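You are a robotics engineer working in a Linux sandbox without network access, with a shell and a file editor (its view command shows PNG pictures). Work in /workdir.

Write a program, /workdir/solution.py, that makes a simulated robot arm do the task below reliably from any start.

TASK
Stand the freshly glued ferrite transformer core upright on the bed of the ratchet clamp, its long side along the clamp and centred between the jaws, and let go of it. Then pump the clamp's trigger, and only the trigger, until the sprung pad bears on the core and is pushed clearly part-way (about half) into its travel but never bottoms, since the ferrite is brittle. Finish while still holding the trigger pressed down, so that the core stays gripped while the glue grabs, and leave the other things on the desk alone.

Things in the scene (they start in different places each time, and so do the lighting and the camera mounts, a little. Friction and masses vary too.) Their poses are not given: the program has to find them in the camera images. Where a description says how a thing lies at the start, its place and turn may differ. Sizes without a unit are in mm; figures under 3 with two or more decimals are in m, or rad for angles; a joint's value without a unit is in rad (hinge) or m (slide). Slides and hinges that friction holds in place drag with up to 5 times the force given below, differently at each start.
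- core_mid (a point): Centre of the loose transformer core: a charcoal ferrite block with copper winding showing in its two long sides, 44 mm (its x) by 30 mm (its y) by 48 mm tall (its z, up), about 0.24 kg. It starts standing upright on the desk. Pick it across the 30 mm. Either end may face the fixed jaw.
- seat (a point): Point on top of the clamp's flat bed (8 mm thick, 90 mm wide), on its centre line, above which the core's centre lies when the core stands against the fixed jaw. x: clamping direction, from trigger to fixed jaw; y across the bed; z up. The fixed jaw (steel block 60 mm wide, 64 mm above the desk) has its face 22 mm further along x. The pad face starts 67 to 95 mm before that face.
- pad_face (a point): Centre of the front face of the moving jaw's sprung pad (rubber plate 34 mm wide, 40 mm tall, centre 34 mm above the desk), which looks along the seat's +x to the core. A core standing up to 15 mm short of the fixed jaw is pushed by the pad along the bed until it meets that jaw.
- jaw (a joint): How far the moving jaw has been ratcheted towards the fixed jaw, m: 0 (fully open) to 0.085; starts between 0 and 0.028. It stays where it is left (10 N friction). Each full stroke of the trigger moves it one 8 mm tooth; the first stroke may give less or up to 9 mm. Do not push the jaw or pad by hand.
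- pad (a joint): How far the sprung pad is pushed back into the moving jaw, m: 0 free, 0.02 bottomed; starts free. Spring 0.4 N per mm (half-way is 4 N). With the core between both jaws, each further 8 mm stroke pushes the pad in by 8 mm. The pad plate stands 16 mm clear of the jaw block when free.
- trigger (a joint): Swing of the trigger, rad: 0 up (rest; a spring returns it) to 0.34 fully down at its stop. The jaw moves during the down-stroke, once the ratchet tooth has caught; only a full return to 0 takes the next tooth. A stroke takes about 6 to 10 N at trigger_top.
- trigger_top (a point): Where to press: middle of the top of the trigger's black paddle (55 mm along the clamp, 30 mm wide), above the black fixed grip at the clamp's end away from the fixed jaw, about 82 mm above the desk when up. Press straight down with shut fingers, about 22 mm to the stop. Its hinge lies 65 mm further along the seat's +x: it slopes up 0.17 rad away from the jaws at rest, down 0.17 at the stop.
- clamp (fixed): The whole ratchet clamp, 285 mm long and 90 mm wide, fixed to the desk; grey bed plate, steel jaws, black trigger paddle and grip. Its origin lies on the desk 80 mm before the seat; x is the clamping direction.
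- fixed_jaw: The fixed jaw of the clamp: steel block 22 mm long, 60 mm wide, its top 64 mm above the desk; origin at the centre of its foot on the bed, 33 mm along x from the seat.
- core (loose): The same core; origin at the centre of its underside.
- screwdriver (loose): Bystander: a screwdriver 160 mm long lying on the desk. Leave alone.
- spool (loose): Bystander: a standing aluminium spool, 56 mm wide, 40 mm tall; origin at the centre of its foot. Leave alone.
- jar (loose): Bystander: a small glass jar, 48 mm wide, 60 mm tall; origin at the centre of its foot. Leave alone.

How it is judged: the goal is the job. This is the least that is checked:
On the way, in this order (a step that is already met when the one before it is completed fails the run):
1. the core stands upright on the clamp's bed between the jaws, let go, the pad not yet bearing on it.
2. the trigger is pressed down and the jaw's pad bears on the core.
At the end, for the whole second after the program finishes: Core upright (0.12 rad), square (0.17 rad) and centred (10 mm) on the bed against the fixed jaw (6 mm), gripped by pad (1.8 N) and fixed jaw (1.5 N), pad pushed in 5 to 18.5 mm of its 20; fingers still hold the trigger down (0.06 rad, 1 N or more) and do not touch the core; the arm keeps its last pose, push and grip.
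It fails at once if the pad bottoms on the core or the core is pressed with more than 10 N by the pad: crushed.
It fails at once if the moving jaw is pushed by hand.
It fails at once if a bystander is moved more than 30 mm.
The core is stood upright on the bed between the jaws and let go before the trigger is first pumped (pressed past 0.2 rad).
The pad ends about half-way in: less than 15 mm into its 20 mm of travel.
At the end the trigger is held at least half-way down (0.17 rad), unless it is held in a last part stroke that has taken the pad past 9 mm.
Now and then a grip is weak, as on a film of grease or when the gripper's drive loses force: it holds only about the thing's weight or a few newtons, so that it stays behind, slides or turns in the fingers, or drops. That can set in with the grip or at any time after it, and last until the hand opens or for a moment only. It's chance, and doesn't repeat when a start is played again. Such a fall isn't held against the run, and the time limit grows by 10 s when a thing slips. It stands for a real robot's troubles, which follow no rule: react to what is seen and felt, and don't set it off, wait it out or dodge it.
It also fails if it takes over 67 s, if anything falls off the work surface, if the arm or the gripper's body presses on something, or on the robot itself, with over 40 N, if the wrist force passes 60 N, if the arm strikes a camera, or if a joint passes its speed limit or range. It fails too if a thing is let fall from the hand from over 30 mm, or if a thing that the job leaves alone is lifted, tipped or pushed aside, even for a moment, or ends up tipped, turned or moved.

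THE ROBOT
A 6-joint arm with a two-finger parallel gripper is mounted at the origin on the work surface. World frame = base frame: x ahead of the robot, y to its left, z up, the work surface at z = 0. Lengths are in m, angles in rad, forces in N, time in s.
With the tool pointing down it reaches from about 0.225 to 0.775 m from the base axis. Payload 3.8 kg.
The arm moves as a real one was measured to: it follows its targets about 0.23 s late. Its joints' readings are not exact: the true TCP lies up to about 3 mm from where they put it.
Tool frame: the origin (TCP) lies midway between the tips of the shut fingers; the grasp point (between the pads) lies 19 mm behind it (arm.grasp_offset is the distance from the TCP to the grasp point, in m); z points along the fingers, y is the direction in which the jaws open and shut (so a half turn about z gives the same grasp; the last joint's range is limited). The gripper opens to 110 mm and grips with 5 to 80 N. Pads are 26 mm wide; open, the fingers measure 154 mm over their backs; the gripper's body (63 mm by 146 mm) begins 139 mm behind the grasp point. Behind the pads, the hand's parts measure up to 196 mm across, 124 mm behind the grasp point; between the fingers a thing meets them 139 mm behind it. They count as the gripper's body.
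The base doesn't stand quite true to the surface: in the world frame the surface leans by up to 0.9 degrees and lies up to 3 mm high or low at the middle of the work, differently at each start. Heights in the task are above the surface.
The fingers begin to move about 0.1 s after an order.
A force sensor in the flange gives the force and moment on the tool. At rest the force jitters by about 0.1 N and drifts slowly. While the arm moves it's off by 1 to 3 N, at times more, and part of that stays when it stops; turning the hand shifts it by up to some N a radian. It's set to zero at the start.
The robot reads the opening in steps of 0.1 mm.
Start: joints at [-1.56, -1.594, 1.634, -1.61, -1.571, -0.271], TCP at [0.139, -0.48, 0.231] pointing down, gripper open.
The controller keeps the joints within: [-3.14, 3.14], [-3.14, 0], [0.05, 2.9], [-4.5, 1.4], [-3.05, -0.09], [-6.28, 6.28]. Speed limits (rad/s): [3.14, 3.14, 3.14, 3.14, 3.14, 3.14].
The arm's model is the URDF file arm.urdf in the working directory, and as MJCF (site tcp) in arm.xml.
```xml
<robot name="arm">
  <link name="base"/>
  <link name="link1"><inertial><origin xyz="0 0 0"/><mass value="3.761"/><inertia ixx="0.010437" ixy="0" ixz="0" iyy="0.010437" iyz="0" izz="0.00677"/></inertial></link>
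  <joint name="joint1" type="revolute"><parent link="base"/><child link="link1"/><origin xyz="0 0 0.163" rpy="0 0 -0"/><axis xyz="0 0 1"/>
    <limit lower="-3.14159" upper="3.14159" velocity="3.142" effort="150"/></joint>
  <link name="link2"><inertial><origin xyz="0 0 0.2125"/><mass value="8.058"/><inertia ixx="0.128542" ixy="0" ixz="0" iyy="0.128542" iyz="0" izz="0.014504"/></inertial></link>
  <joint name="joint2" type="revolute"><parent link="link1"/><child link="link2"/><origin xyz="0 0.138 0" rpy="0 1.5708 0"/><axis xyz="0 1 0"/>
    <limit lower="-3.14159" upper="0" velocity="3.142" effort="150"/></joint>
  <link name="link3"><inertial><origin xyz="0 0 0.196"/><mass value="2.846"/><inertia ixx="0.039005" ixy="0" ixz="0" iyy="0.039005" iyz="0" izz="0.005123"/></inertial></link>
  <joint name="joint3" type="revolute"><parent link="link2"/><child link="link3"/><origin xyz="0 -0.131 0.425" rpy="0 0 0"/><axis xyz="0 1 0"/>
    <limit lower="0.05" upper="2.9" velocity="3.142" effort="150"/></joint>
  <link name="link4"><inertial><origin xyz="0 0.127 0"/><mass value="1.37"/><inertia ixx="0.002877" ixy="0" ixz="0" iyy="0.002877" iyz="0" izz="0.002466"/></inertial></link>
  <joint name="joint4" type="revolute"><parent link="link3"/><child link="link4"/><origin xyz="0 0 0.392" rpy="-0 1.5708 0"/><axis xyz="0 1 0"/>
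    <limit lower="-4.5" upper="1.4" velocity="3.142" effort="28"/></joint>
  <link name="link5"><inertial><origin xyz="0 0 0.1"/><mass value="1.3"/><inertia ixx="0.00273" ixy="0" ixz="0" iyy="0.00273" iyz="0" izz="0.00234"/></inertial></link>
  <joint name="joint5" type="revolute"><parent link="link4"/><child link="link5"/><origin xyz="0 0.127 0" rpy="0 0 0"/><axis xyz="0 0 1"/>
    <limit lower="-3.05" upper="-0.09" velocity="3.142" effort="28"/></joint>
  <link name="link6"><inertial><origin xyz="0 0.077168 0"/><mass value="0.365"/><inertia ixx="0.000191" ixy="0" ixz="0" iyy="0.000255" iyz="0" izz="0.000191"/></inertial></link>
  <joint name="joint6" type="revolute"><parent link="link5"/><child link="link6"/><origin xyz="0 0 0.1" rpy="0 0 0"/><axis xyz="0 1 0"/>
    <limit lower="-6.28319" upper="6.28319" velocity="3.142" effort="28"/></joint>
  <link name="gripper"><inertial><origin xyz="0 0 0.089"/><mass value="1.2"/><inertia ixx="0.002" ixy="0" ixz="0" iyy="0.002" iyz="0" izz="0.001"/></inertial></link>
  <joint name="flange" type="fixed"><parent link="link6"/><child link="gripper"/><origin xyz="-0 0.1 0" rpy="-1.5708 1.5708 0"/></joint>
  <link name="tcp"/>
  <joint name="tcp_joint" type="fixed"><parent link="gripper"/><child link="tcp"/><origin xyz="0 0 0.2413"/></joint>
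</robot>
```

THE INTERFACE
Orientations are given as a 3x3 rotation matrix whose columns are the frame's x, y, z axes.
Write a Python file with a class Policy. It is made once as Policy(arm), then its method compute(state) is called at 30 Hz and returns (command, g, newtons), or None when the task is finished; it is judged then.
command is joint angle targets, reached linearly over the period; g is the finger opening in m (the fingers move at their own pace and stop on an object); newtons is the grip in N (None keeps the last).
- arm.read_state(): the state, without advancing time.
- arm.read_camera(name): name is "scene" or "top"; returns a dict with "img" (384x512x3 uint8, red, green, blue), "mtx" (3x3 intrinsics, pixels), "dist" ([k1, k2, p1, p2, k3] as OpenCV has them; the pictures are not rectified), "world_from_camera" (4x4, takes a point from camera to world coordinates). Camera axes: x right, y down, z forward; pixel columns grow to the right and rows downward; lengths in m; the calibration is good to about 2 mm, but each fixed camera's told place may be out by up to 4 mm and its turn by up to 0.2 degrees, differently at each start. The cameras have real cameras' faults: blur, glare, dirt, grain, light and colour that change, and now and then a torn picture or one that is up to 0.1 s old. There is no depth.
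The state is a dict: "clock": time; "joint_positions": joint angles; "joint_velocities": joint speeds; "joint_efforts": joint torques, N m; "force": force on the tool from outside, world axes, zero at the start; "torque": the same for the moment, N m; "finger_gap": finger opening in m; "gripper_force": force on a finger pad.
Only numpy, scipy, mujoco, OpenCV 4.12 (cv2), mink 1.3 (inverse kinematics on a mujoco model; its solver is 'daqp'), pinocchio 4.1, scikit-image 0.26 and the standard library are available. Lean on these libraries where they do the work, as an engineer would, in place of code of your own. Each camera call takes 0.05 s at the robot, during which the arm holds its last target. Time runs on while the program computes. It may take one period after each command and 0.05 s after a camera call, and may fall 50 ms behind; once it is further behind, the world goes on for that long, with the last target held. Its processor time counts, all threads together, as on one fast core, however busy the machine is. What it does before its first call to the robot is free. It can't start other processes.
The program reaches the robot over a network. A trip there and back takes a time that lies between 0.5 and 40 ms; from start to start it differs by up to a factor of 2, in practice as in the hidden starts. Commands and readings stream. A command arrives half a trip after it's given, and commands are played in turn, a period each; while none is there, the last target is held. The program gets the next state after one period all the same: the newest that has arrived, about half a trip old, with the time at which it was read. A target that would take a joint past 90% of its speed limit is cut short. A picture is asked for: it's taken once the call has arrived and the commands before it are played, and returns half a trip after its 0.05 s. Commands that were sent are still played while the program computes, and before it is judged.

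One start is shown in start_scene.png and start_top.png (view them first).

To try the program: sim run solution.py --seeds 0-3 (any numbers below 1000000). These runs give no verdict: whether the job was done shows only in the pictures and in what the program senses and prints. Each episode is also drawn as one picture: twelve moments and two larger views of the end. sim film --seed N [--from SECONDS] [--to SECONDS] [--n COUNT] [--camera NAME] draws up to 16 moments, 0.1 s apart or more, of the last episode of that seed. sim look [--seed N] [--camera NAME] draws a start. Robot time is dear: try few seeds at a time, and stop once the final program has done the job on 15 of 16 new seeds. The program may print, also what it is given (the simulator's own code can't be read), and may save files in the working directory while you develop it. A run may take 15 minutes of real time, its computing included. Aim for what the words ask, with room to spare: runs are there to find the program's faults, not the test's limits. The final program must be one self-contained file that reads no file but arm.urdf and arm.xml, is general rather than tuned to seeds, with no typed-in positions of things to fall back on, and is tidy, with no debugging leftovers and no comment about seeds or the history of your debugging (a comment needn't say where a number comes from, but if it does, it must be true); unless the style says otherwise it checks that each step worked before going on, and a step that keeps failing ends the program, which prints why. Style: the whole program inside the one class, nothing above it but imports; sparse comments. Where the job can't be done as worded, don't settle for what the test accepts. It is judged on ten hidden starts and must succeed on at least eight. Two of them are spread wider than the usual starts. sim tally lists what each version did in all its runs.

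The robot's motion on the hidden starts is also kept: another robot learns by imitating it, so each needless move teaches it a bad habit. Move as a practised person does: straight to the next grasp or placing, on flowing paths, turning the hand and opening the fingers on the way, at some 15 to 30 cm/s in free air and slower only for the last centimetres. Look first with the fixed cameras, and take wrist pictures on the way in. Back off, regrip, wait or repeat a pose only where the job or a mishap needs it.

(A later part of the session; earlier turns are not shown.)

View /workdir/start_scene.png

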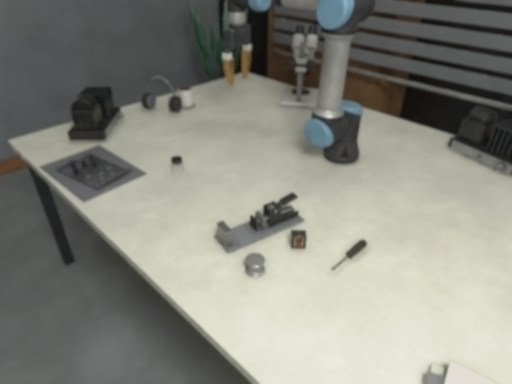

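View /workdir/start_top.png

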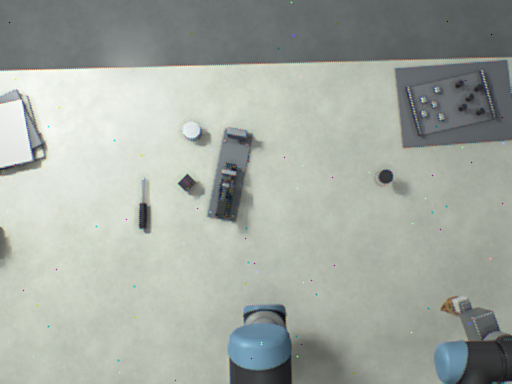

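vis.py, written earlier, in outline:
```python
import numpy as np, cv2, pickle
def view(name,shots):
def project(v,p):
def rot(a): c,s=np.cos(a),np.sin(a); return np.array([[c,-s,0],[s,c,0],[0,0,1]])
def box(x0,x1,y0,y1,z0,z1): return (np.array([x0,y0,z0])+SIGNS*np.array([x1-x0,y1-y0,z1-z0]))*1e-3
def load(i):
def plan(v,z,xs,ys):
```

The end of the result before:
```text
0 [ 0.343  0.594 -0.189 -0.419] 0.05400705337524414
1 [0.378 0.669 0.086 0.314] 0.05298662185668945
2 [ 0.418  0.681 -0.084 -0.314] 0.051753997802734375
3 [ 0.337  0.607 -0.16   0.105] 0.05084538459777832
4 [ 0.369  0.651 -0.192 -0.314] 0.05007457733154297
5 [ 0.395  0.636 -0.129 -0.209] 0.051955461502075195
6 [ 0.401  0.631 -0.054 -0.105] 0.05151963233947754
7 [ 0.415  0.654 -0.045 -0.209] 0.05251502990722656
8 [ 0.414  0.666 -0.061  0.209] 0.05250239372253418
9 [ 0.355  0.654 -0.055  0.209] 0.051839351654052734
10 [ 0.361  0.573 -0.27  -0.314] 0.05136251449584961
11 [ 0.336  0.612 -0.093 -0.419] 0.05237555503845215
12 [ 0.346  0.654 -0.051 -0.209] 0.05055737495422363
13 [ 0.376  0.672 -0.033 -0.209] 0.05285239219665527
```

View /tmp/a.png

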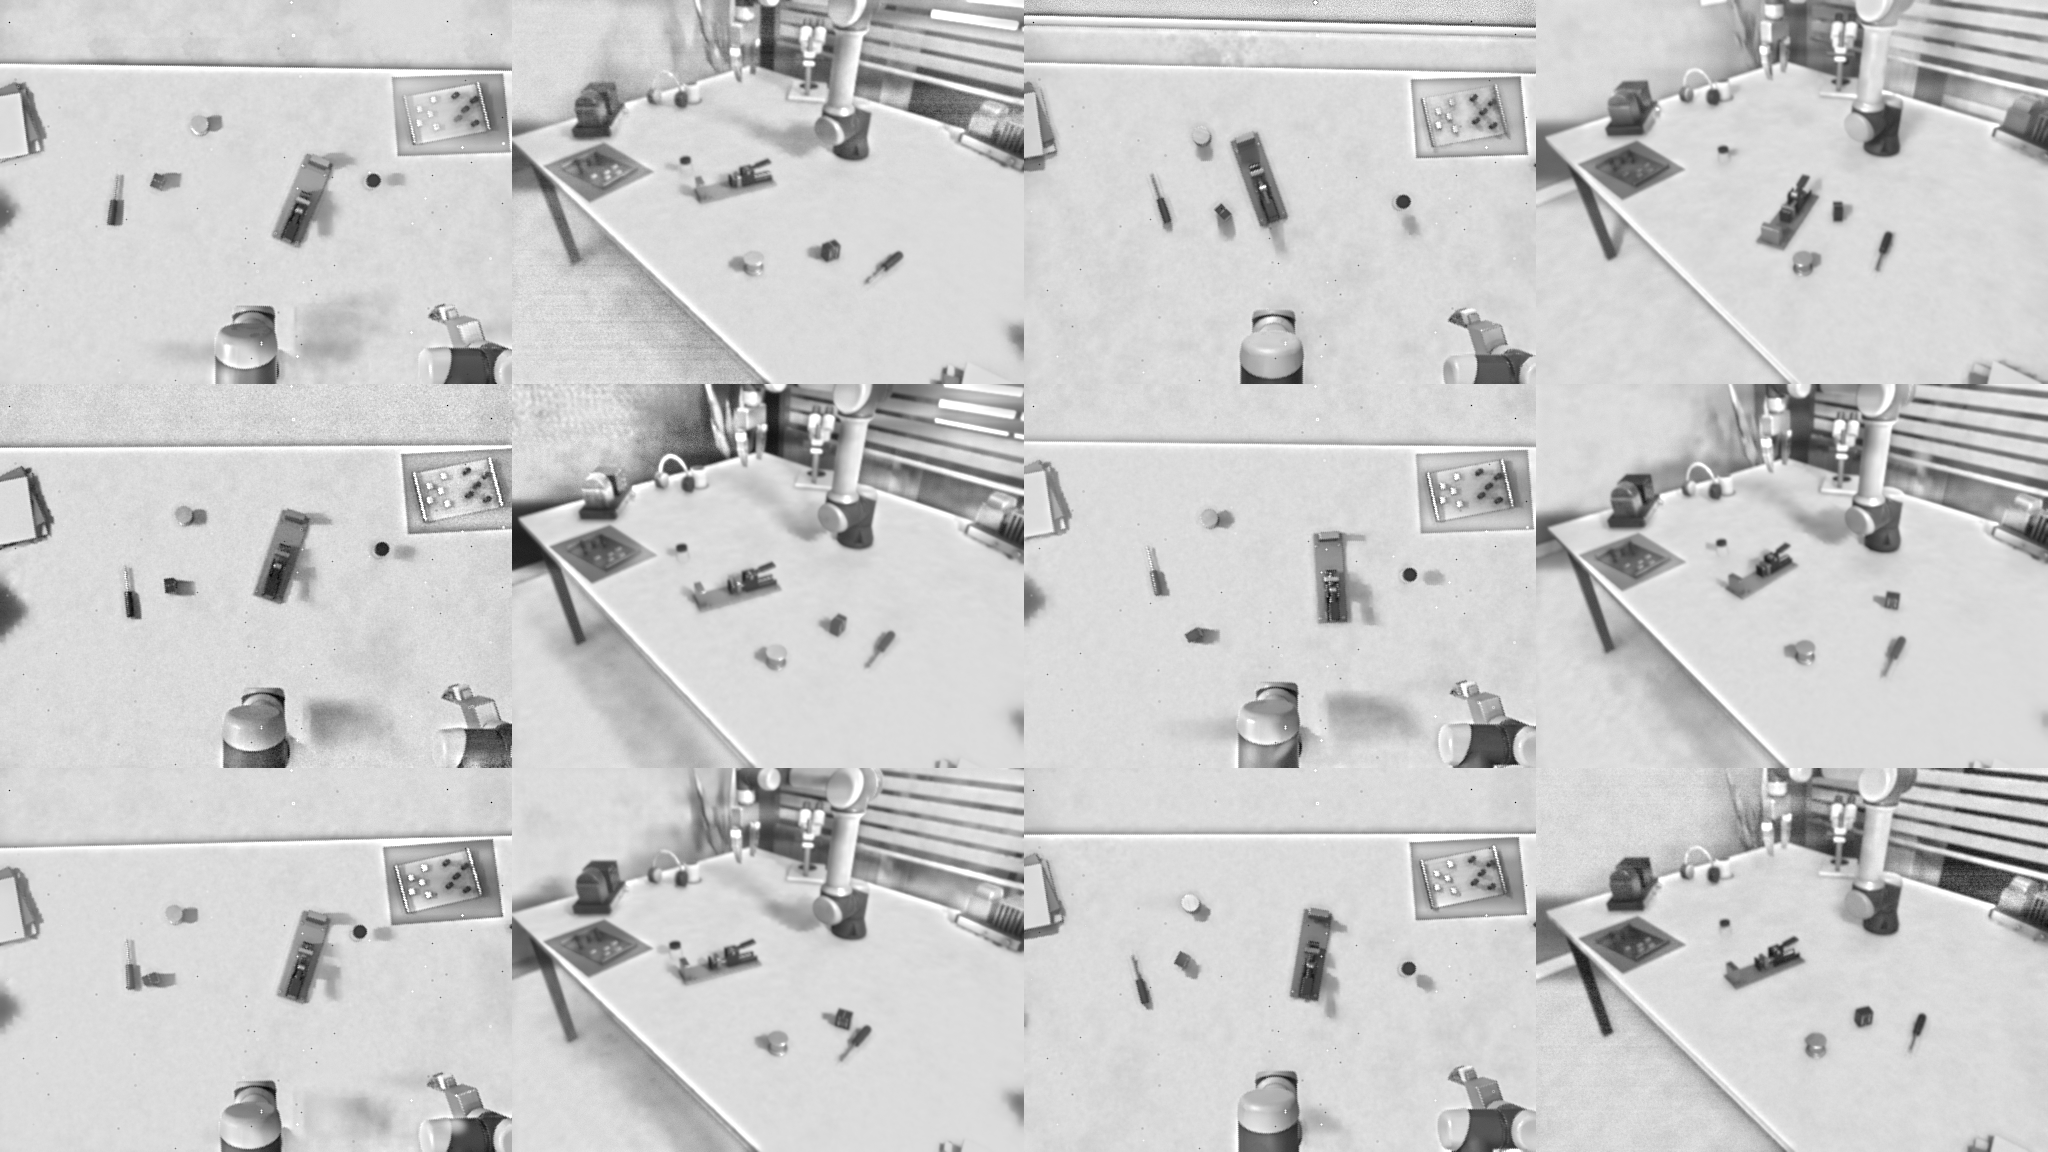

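```bash
cd /workdir; cat > fit.py <<'E'
from vis import *
S=4
def order(boxes,eye):
    lo,hi=boxes.min(1),boxes.max(1)
    above=lo[None]>=hi[:,None]-1e-5
    cover=(above&(eye>lo)[None]).any(2)|(above.transpose(1,0,2)&(eye<hi)[None]).any(2)
    cover&=~cover.T
    left=list(range(len(boxes))); out=[]
    while left:
        out.append(left.pop(int(cover[np.ix_(left,left)].sum(0).argmin())))
    return out
class Patch:
    def __init__(s,v,boxes,pose,margin,blur):
        s.v=v; s.blur=blur
        w=boxes@rot(pose[3]).T+pose[:3]
        uv=project(v,w.reshape(-1,3))
        s.lo=np.maximum(np.floor(uv.min(0)-margin),0).astype(int); hi=np.minimum(np.ceil(uv.max(0)+margin),[512,384]).astype(int)
        s.g=v['g'][s.lo[1]:hi[1],s.lo[0]:hi[0]]
        m=np.zeros(s.g.shape,np.uint8); hull=cv2.convexHull((uv-s.lo).round().astype(np.int32))
        cv2.fillConvexPoly(m,hull,1); cv2.polylines(m,[hull],True,1,2*margin-2)
        s.m=m>0
        eye=rot(pose[3]).T@(v['eye']-pose[:3])
        s.faces=[]
        for b in order(boxes,eye):
            c=boxes[b].mean(0)
            for f in FACES:
                q=boxes[b][f]; n=np.cross(q[1]-q[0],q[2]-q[1])
                if n@(eye-q[0])>0: s.faces.append(b*8+f)
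        s.faces=np.array(s.faces); s.nbed=int((s.faces[:,0]<8).sum())
    def px(s,p): return np.round(((project(s.v,p)-s.lo+.5)*S-.5)*16).astype(np.int32)
    def labels(s,boxes,pose,light,bed):
        w=boxes@rot(pose[3]).T+pose[:3]
        im=np.zeros((s.g.shape[0]*S,s.g.shape[1]*S),np.uint8)
        ray=np.array([*light,-1])
        for q in s.px(w+boxes[...,2:]*ray): cv2.fillConvexPoly(im,cv2.convexHull(q),1,8,4)
        quads=s.px(w.reshape(-1,3))[s.faces]
        for k,q in enumerate(quads):
            if bed and k==s.nbed:
                sh=np.zeros_like(im)
                for h in s.px(w[1:]+(boxes[1:,:,2:]-.008)*ray): cv2.fillConvexPoly(sh,cv2.convexHull(h),1,8,4)
                im[(sh>0)&(im==k+2)]=2
            cv2.fillConvexPoly(im,q,k+3,8,4)
        return im
    def shade(s,lab,wt):
        h,w=s.g.shape; n=len(s.faces)+3
        idx=(np.arange(h*S)//S*w)[:,None]+np.arange(w*S)//S
        A=np.bincount((idx*n+lab).ravel(),minlength=h*w*n).reshape(h,w,n).astype(np.float32)/S**2
        A=cv2.GaussianBlur(A,(0,0),s.blur)[s.m]
        pr=np.full(n,.35); pr[:2]=1,.65
        Aw=A.T*wt
        s.lut=np.zeros(256,np.float32); s.lut[:n]=np.linalg.solve(Aw@A+.05*np.eye(n),Aw@s.g[s.m]+.05*pr)
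        return A@s.lut[:n]-s.g[s.m]
    def image(s,lab):
        return cv2.GaussianBlur(cv2.resize(cv2.LUT(lab,s.lut),s.g.shape[::-1],interpolation=cv2.INTER_AREA),(0,0),s.blur)
BLUR=dict(top=.6,scene=1.1)
def fit(vs,model,p,steps,prior,iters,bed,margin=7,blurs=None):
    """model(p,view index)->boxes,pose,light"""
    p=np.array(p,float); p0=p.copy(); free=np.flatnonzero(steps)
    pts=[Patch(v,*model(p,k)[:2],margin,BLUR[v['name']]) for k,v in enumerate(vs)]
    wts=[np.ones(q.m.sum(),np.float32) for q in pts]
    for it in range(iters):
        H=np.diag(1/np.array(prior)[free]**2); g=H@(p-p0)[free]; cost=[]
        for k,q in enumerate(pts):
            r=q.shade(q.labels(*model(p,k),bed),wts[k])
            wts[k]=1/(1+(r/.08)**2); cost.append(np.log1p((r/.08)**2).mean())
            J=[]
            for i in free:
                d=np.zeros(len(p)); d[i]=steps[i]
                J.append((q.image(q.labels(*model(p+d,k),bed))-q.image(q.labels(*model(p-d,k),bed)))[q.m]/(2*steps[i]))
            J=np.array(J); Jw=J*wts[k]/.1**2
            H+=Jw@J.T; g+=Jw@r
        p[free]-=np.clip(1.3*np.linalg.solve(H,g),-4*np.array(steps)[free],4*np.array(steps)[free])
    ims=[]
    for k,q in enumerate(pts):
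        lab=q.labels(*model(p,k),bed); q.shade(lab,wts[k]); ims.append((q.g,q.image(lab),q.m))
    return p,cost,ims,H,g
def show(rows,fn,z=4,cols=2):
    tiles=[]
    for ims in rows:
        t=[]
        for g,m,mask in ims:
            t+= [g,m,.5+2*(g-m)*mask]
        h=max(a.shape[0] for a in t); tiles.append(np.hstack([np.pad(a,((0,h-a.shape[0]),(0,1))) for a in t]))
    H=max(a.shape[0] for a in tiles); W=max(a.shape[1] for a in tiles)
    tiles=[np.pad(a,((0,H-a.shape[0]),(0,W-a.shape[1]))) for a in tiles]
    while len(tiles)%cols: tiles.append(tiles[0]*0)
    im=np.vstack([np.hstack(tiles[i:i+cols]) for i in range(0,len(tiles),cols)])
    cv2.imwrite(fn,cv2.resize((im.clip(0,1.1)**.8*230).astype(np.uint8),None,fx=z,fy=z,interpolation=cv2.INTER_CUBIC))
E
cat > geo.py <<'E'
from fit import *
import sys,os
from multiprocessing import Pool
G0=dict(bed1=50,padt=6,blk0=-22,blkt=14,blkw=24,blkz=58,blkz0=10,h0=-160,h1=-112,hw=20,hin=13,hz=75,gx=-228,gw=15,gz=22,barw=5,barz0=28,barz1=42,barl=-215,tx=-200,tz=82,neck=6,p0=-135,p1=-120,pz=70,rodw=6,padx=0)
def clamp(G,jaw,pad=0,trig=0):
    j=jaw*1e3-73; f=j-pad*1e3
    B=[box(G['bed1']-285,G['bed1'],-45,45,0,8),box(22,44,-30,30,8,64),
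       box(f-G['padt'],f,-17,17,14,54),
       box(j+G['blk0'],f-G['padt'],-G['rodw'],G['rodw'],28,40),
       box(j+G['blk0']-G['blkt'],j+G['blk0'],-G['blkw'],G['blkw'],G['blkz0'],G['blkz']),
       box(j+73+G['barl'],j+G['blk0']-G['blkt'],-G['barw'],G['barw'],G['barz0'],G['barz1']),
       box(G['h0'],G['h1'],G['hin'],G['hw'],8,G['hz']),box(G['h0'],G['h1'],-G['hw'],-G['hin'],8,G['hz']),
       box(G['gx'],G['h0'],-G['gw'],G['gw'],8,G['gz']),
       box(G['p0'],G['p1'],-10,10,G['pz']-12,G['pz']),
       box(G['tx']-27,G['tx']+27,-15,15,G['tz']-6,G['tz']),
       box(G['tx']+27,G['p0'],-G['neck'],G['neck'],G['tz']-6,G['tz'])]
    B=np.array(B); B[-2:,:,2]-=.17*(B[-2:,:,0]-G['tx']*1e-3)
    return B
def mk(G):
    def model(p,k):
        return clamp(G,p[4]),np.array([p[0]+k*p[7],p[1]+k*p[8],p[2],p[3]]),p[5:7]
    return model
ST=[.0015,.0015,0,.01,.0015,.05,.05,.0015,.0015]; PR=[.1,.1,.003,1,.03,1,1,.02,.02]
def first(i):
    vs=load(i); b=coarse_clamp(vs[0]); model=mk(G0)
    p=np.array([b[1],b[2],0,b[3],.014,0,-1,0,0])
    p=fit(vs[:1],model,p,[.003,.003,0,.02,0,0,0,0,0],PR,4,True)[0]
    def c(p):
        q=Patch(vs[0],*model(p,0)[:2],14,.6); return np.mean(q.shade(q.labels(*model(p,0),True),1)**2)
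    p=min([np.r_[p[:5],r*np.cos(a),r*np.sin(a),0,0] for r in (.8,1.3) for a in np.arange(0,6.28,.4)],key=c)
    p=min([np.r_[p[:4],j,p[5:]] for j in np.arange(0,.03,.004)],key=c)
    return fit(vs,model,p,ST,PR,10,True,12)
def step(a):
    i,p,G=a; vs=load(i); ks=list(G)
    r=fit(vs,mk(G),p,ST,PR,3,True,10); p=r[0]
    def model(x,k): return mk(dict(zip(ks,x[9:])))(x,k)
    _,_,_,H,g=fit(vs,model,np.r_[p,list(G.values())],ST+[1.5]*len(ks),PR+[30]*len(ks),1,True,10)
    n=8; K=H[n:,:n]@np.linalg.inv(H[:n,:n])
    return r,H[n:,n:]-K@H[:n,n:],g[n:]-K@g[:n]
if __name__=='__main__':
    with Pool(4) as P:
        R=P.map(first,range(14)); G=dict(G0)
        for it in range(14):
            o=P.map(step,[(i,R[i][0],G) for i in range(14)]); R=[a[0] for a in o]
            d=np.clip(-1.3*np.linalg.solve(sum(a[1] for a in o)+np.eye(len(G))*.5,sum(a[2] for a in o)),-3,3)
            G={k:G[k]+x for k,x in zip(G,d)}; print(np.mean([r[1] for r in R],0))
    print({k:round(float(x),1) for k,x in G.items()})
    for i,r in enumerate(R): print(i,(r[0]*[1e3,1e3,1e3,1,1e3,1,1,1e3,1e3]).round(2).tolist(),np.round(r[1],3))
    pickle.dump((G,[r[0] for r in R]),open('geo.pkl','wb'))
    show([R[i][2] for i in (0,1,2,6)],'/tmp/a.png',3,1)
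E
export OMP_NUM_THREADS=1 OPENBLAS_NUM_THREADS=1; time python3 geo.py
```

View /tmp/a.png

```text
[0.31138542 0.16869135]
[0.2957132 0.1582898]
[0.2840123  0.15241285]
[0.2734234  0.14957269]
[0.26465803 0.14778209]
[0.25791964 0.14740126]
[0.25273848 0.14640759]
[0.25012892 0.14619508]
[0.24858394 0.14589919]
[0.24785201 0.14522862]
[0.24718224 0.14503923]
[0.2468294  0.14477699]
[0.2465492  0.14450502]
[0.24673805 0.14443114]
{'bed1': 49.2, 'padt': 5.5, 'blk0': -20.3, 'blkt': 12.8, 'blkw': 20.6, 'blkz': 59.3, 'blkz0': 6.1, 'h0': -158.6, 'h1': -114.2, 'hw': 19.1, 'hin': 10.9, 'hz': 73.9, 'gx': -227.3, 'gw': 21.0, 'gz': 29.4, 'barw': 7.6, 'barz0': 32.4, 'barz1': 40.0, 'barl': -224.4, 'tx': -199.2, 'tz': 80.5, 'neck': 5.7, 'p0': -141.0, 'p1': -129.5, 'pz': 73.2, 'rodw': 16.0, 'padx': 0.0}
0 [599.99, -179.73, 0.0, -0.38, -1.27, 0.21, -1.36, 1.74, -1.08] [0.247 0.122]
1 [670.71, 90.27, 0.0, 0.37, 8.15, -1.2, -0.3, 11.64, 2.74] [0.211 0.158]
2 [679.02, -81.27, 0.0, -0.32, 7.5, -0.0, -1.34, -0.34, 4.04] [0.236 0.143]
3 [605.97, -156.26, 0.0, 0.07, -2.79, -0.04, -1.4, 8.2, 10.27] [0.28  0.126]
4 [650.51, -190.85, 0.0, -0.33, 17.77, 0.04, -1.45, -4.89, -7.23] [0.225 0.146]
5 [641.14, -123.94, 0.0, -0.17, 13.09, -0.68, -0.94, 6.0, 0.02] [0.243 0.132]
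6 [629.56, -46.78, 0.0, -0.09, 15.62, 0.85, -1.13, 1.09, -2.55] [0.252 0.256]
7 [652.76, -40.23, 0.0, -0.21, 4.19, 0.24, -1.23, -1.77, 3.39] [0.199 0.112]
8 [663.47, -54.07, 0.0, 0.23, 24.24, 0.27, -1.35, 7.12, 4.13] [0.293 0.161]
9 [656.58, -51.67, 0.0, 0.23, 5.85, -0.41, -1.16, -0.96, 4.4] [0.258 0.101]
10 [572.48, -264.05, 0.0, -0.27, 4.2, 0.09, -1.37, 7.65, 4.31] [0.217 0.185]
11 [613.48, -82.4, 0.0, -0.37, 24.13, -0.24, -1.27, 12.14, 0.12] [0.217 0.143]
12 [660.54, -46.08, 0.0, -0.26, 15.94, -0.98, -0.91, 4.72, -0.34] [0.315 0.132]
13 [676.39, -28.75, 0.0, -0.19, 4.8, -0.38, -0.84, -6.88, -2.25] [0.263 0.105]

real	0m30.347s
user	1m45.399s
sys	0m2.402s
```

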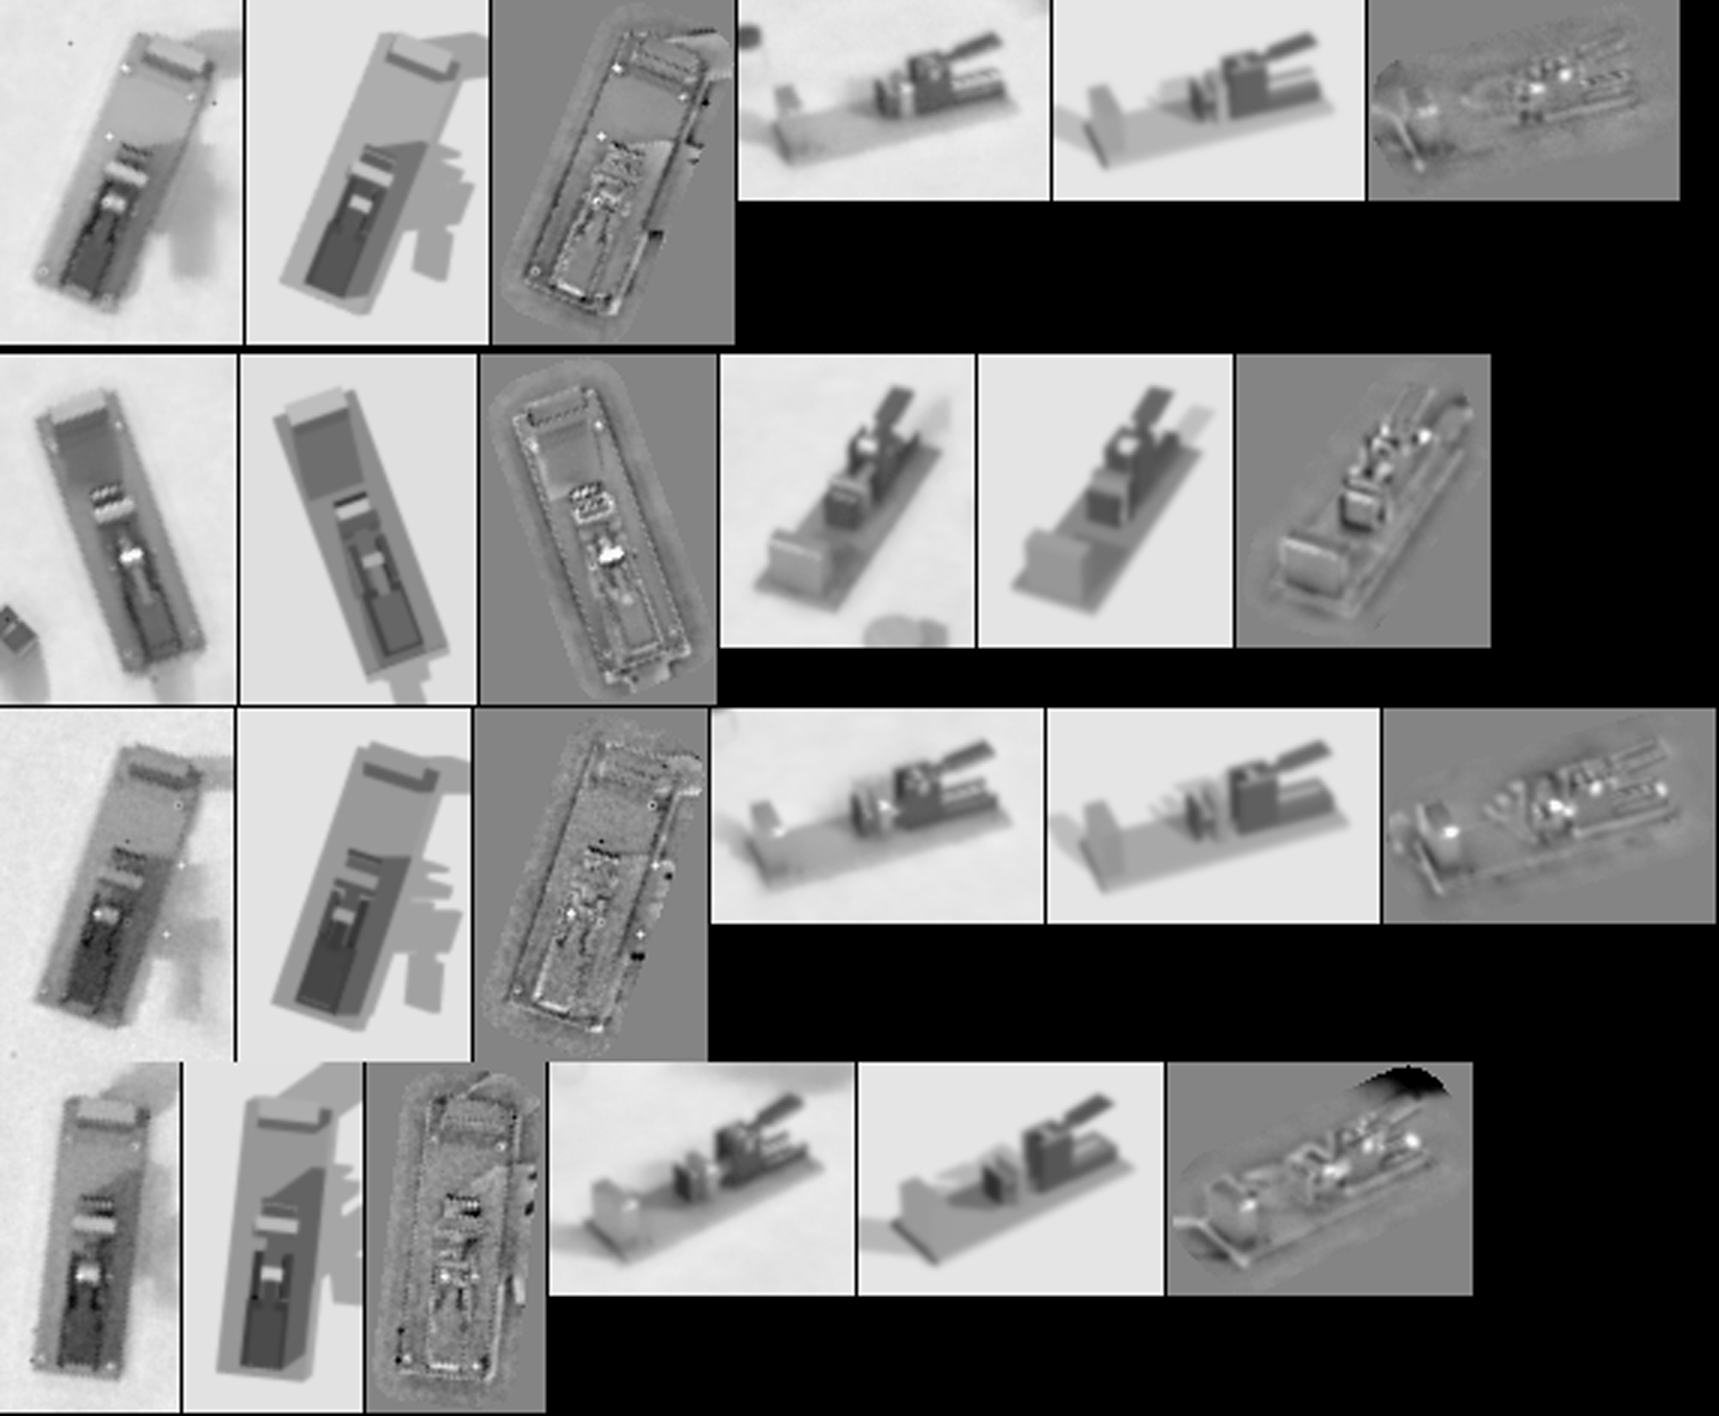

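```bash
cd /workdir; cat > core.py <<'E'
from fit import *
import time
def cands(vs,clampp):
    step=.004; xs=np.arange(.1,.85,step); ys=np.arange(-.6,.6,step)
    dark=np.max([cv2.blur(plan(v,z,xs,ys),(5,5)) for v in vs for z in (.012,.036)],0)
    mean=np.mean([cv2.blur(plan(v,.024,xs,ys),(7,7)) for v in vs],0)
    sc=dark+mean
    X,Y=np.meshgrid(xs,ys,indexing='ij')
    l=np.stack([X-clampp[0],Y-clampp[1]],-1)@rot(clampp[3])[:2,:2]
    sc[(l[...,0]>-.26)&(l[...,0]<.065)&(abs(l[...,1])<.06)]=9
    r=np.hypot(X,Y); sc[(r<.22)|(r>.8)]=9
    out=[]
    for k in range(3):
        i=np.unravel_index(sc.argmin(),sc.shape); out.append((X[i],Y[i],sc[i])); sc[np.hypot(X-X[i],Y-Y[i])<.045]=9
    return out
CB=np.array([box(-22,22,-15,15,0,48),box(-14,14,15,15.5,10,38),box(-14,14,-15.5,-15,10,38)])
if __name__=='__main__':
  G,PS=pickle.load(open('geo.pkl','rb')); rows=[]; tiles=[]
  for i in range(14):
    vs=load(i); P=PS[i]; t=time.time()
    vs[1]['P']=vs[1]['P']@np.array([[1,0,0,P[7]],[0,1,0,P[8]],[0,0,1,0],[0,0,0,1]])
    cs=cands(vs,P); print(i,np.round(cs,3).tolist())
    model=lambda p,k:(CB,np.array([p[0]+k*p[6],p[1]+k*p[7],0,p[3]]),p[4:6])
    rs=[fit(vs,model,[*cs[0][:2],0,a,*P[5:7],0,0],[.002,.002,0,.1,0,0,0,0],[.1,.1,1,9,.2,.2,.004,.004],4,False) for a in np.arange(0,3.1,np.pi/4)]
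    r=min(rs,key=lambda r:sum(r[1]))
    r=fit(vs,model,r[0],[.0015,.0015,0,.07,.07,.07,.0015,.0015],[.1,.1,1,9,.2,.2,.004,.004],6,False)
    print('   ',[(round(a[0][3],2),round(sum(a[1]),2)) for a in rs],r[0].round(4),np.round(r[1],2),round(time.time()-t,2))
    rows.append(r[2])
    for v in vs:
        u=project(v,np.array([*r[0][:2],.024])).round().astype(int); c=v['rgb'][u[1]-16:u[1]+16,u[0]-16:u[0]+16,::-1]; tiles.append((c/np.percentile(c,80,axis=(0,1))).clip(0,1.1)**.7*230)
  show(rows,'/tmp/a.png',4,2)
  cv2.imwrite('/tmp/b.png',cv2.resize(np.vstack([np.hstack(tiles[i:i+7]) for i in range(0,28,7)]).astype(np.uint8),None,fx=8,fy=8,interpolation=cv2.INTER_CUBIC))
E
export OMP_NUM_THREADS=1 OPENBLAS_NUM_THREADS=1; time python3 core.py | sed 's/np.float..//g'
```

View /tmp/a.png

View /tmp/b.png

```text
0 [[0.472, 0.444, 0.89], [0.576, 0.308, 0.919], [0.456, -0.188, 1.243]]
    [((0.03), (2.44)), ((0.5), (2.65)), ((1.65), (2.62)), ((2.52), (2.43))] [ 4.7130e-01  4.3810e-01  0.0000e+00  2.6826e+00  1.9880e-01 -1.3582e+00
  1.0000e-03  1.0000e-04] [1.31 0.82] 0.18
1 [[0.476, 0.344, 0.75], [0.468, 0.16, 0.758], [0.52, 0.356, 1.226]]
    [((0.33), (1.45)), ((0.43), (1.53)), ((1.78), (2.02)), ((2.3), (2.11))] [ 0.4847  0.3445  0.      0.2946 -0.7867 -0.1448  0.0037  0.008 ] [0.66 0.39] 0.16
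2 [[0.504, 0.284, 0.822], [0.444, 0.416, 0.894], [0.528, -0.096, 1.157]]
    [((-0.07), (1.05)), ((0.72), (1.32)), ((1.61), (1.4)), ((2.36), (1.33))] [ 0.4959  0.2888  0.      0.104  -0.0738 -0.9809 -0.0054 -0.0034] [0.23 0.11] 0.17
3 [[0.316, 0.244, 0.972], [0.504, 0.38, 0.997], [0.448, -0.228, 1.224]]
    [((-0.01), (1.01)), ((0.87), (1.08)), ((1.89), (1.13)), ((2.24), (1.23))] [ 3.266e-01  2.528e-01  0.000e+00 -1.016e-01 -1.572e-01 -1.425e+00
  3.300e-03  8.000e-04] [0.43 0.34] 0.17
4 [[0.504, 0.312, 0.931], [0.524, 0.384, 1.062], [0.5, -0.204, 1.3]]
    [((-0.08), (1.11)), ((1.02), (1.49)), ((1.73), (1.18)), ((2.01), (0.93))] [ 5.0140e-01  3.1890e-01  0.0000e+00  1.9127e+00 -4.1700e-02 -1.4030e+00
 -1.5000e-03  3.2000e-03] [0.62 0.21] 0.18
5 [[0.424, 0.416, 0.741], [0.528, 0.304, 0.886], [0.468, 0.428, 1.014]]
    [((0.22), (1.85)), ((0.55), (1.77)), ((1.69), (2.15)), ((2.5), (1.89))] [ 0.428   0.4128  0.      0.3889 -0.5015 -0.98    0.0073  0.0092] [0.92 0.55] 0.18
6 [[0.556, 0.344, 0.671], [0.54, 0.248, 0.7], [0.52, 0.316, 1.136]]
    [((0.19), (2.13)), ((0.72), (2.04)), ((1.65), (2.44)), ((2.36), (2.05))] [ 0.5518  0.3368  0.      0.7011  0.6621 -1.2497  0.0048  0.0032] [1.22 0.71] 0.16
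7 [[0.564, 0.4, 0.67], [0.46, 0.36, 0.688], [0.52, 0.388, 0.921]]
    [((0.19), (1.74)), ((0.59), (2.02)), ((1.67), (2.05)), ((2.36), (2.01))] [ 5.579e-01  3.931e-01  0.000e+00  2.508e-01  3.588e-01 -1.191e+00
  7.000e-04  5.200e-03] [0.86 0.61] 0.18
8 [[0.412, 0.432, 0.817], [0.516, 0.224, 0.854], [0.368, 0.42, 1.337]]
    [((0.19), (1.57)), ((0.56), (1.58)), ((1.64), (1.84)), ((2.34), (1.68))] [ 0.4058  0.427   0.      0.2902  0.4825 -1.2655  0.0037  0.004 ] [0.87 0.42] 0.21
9 [[0.568, 0.268, 0.761], [0.4, 0.416, 0.895], [0.516, -0.412, 1.314]]
    [((0.05), (0.78)), ((0.76), (1.36)), ((1.61), (1.08)), ((2.4), (1.21))] [ 5.686e-01  2.754e-01  0.000e+00  8.550e-02 -4.456e-01 -8.851e-01
  6.000e-04 -6.000e-04] [0.26 0.22] 0.17
10 [[0.456, 0.428, 0.691], [0.44, 0.2, 0.81], [0.5, 0.44, 1.237]]
    [((0.23), (2.06)), ((0.52), (1.91)), ((1.56), (2.63)), ((2.26), (2.28))] [ 0.4608  0.4271  0.      0.4974  0.1518 -1.3602  0.0065  0.0041] [1.14 0.4 ] 0.17
11 [[0.516, 0.4, 0.869], [0.38, 0.328, 0.889], [0.46, -0.088, 1.164]]
    [((0.04), (2.2)), ((0.56), (2.52)), ((1.93), (2.31)), ((2.51), (2.22))] [ 0.517   0.3929  0.      0.0907 -1.0003 -0.7402  0.002   0.0073] [0.96 0.84] 0.16
12 [[0.548, 0.424, 0.737], [0.568, 0.18, 0.933], [0.468, -0.06, 1.112]]
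    [((0.35), (1.77)), ((0.58), (1.7)), ((1.62), (2.19)), ((2.33), (2.09))] [ 0.5517  0.4244  0.      0.5424 -1.1923 -0.4547  0.0076  0.0043] [0.8  0.51] 0.19
13 [[0.46, 0.372, 0.805], [0.548, 0.428, 0.806], [0.508, -0.06, 1.12]]
    [((0.15), (1.01)), ((0.66), (1.45)), ((1.72), (1.49)), ((2.32), (1.43))] [ 0.4678  0.3809  0.      0.1859 -0.4626 -0.5411 -0.0014 -0.0026] [0.28 0.27] 0.17

real	0m3.477s
user	0m3.307s
sys	0m0.160s
```

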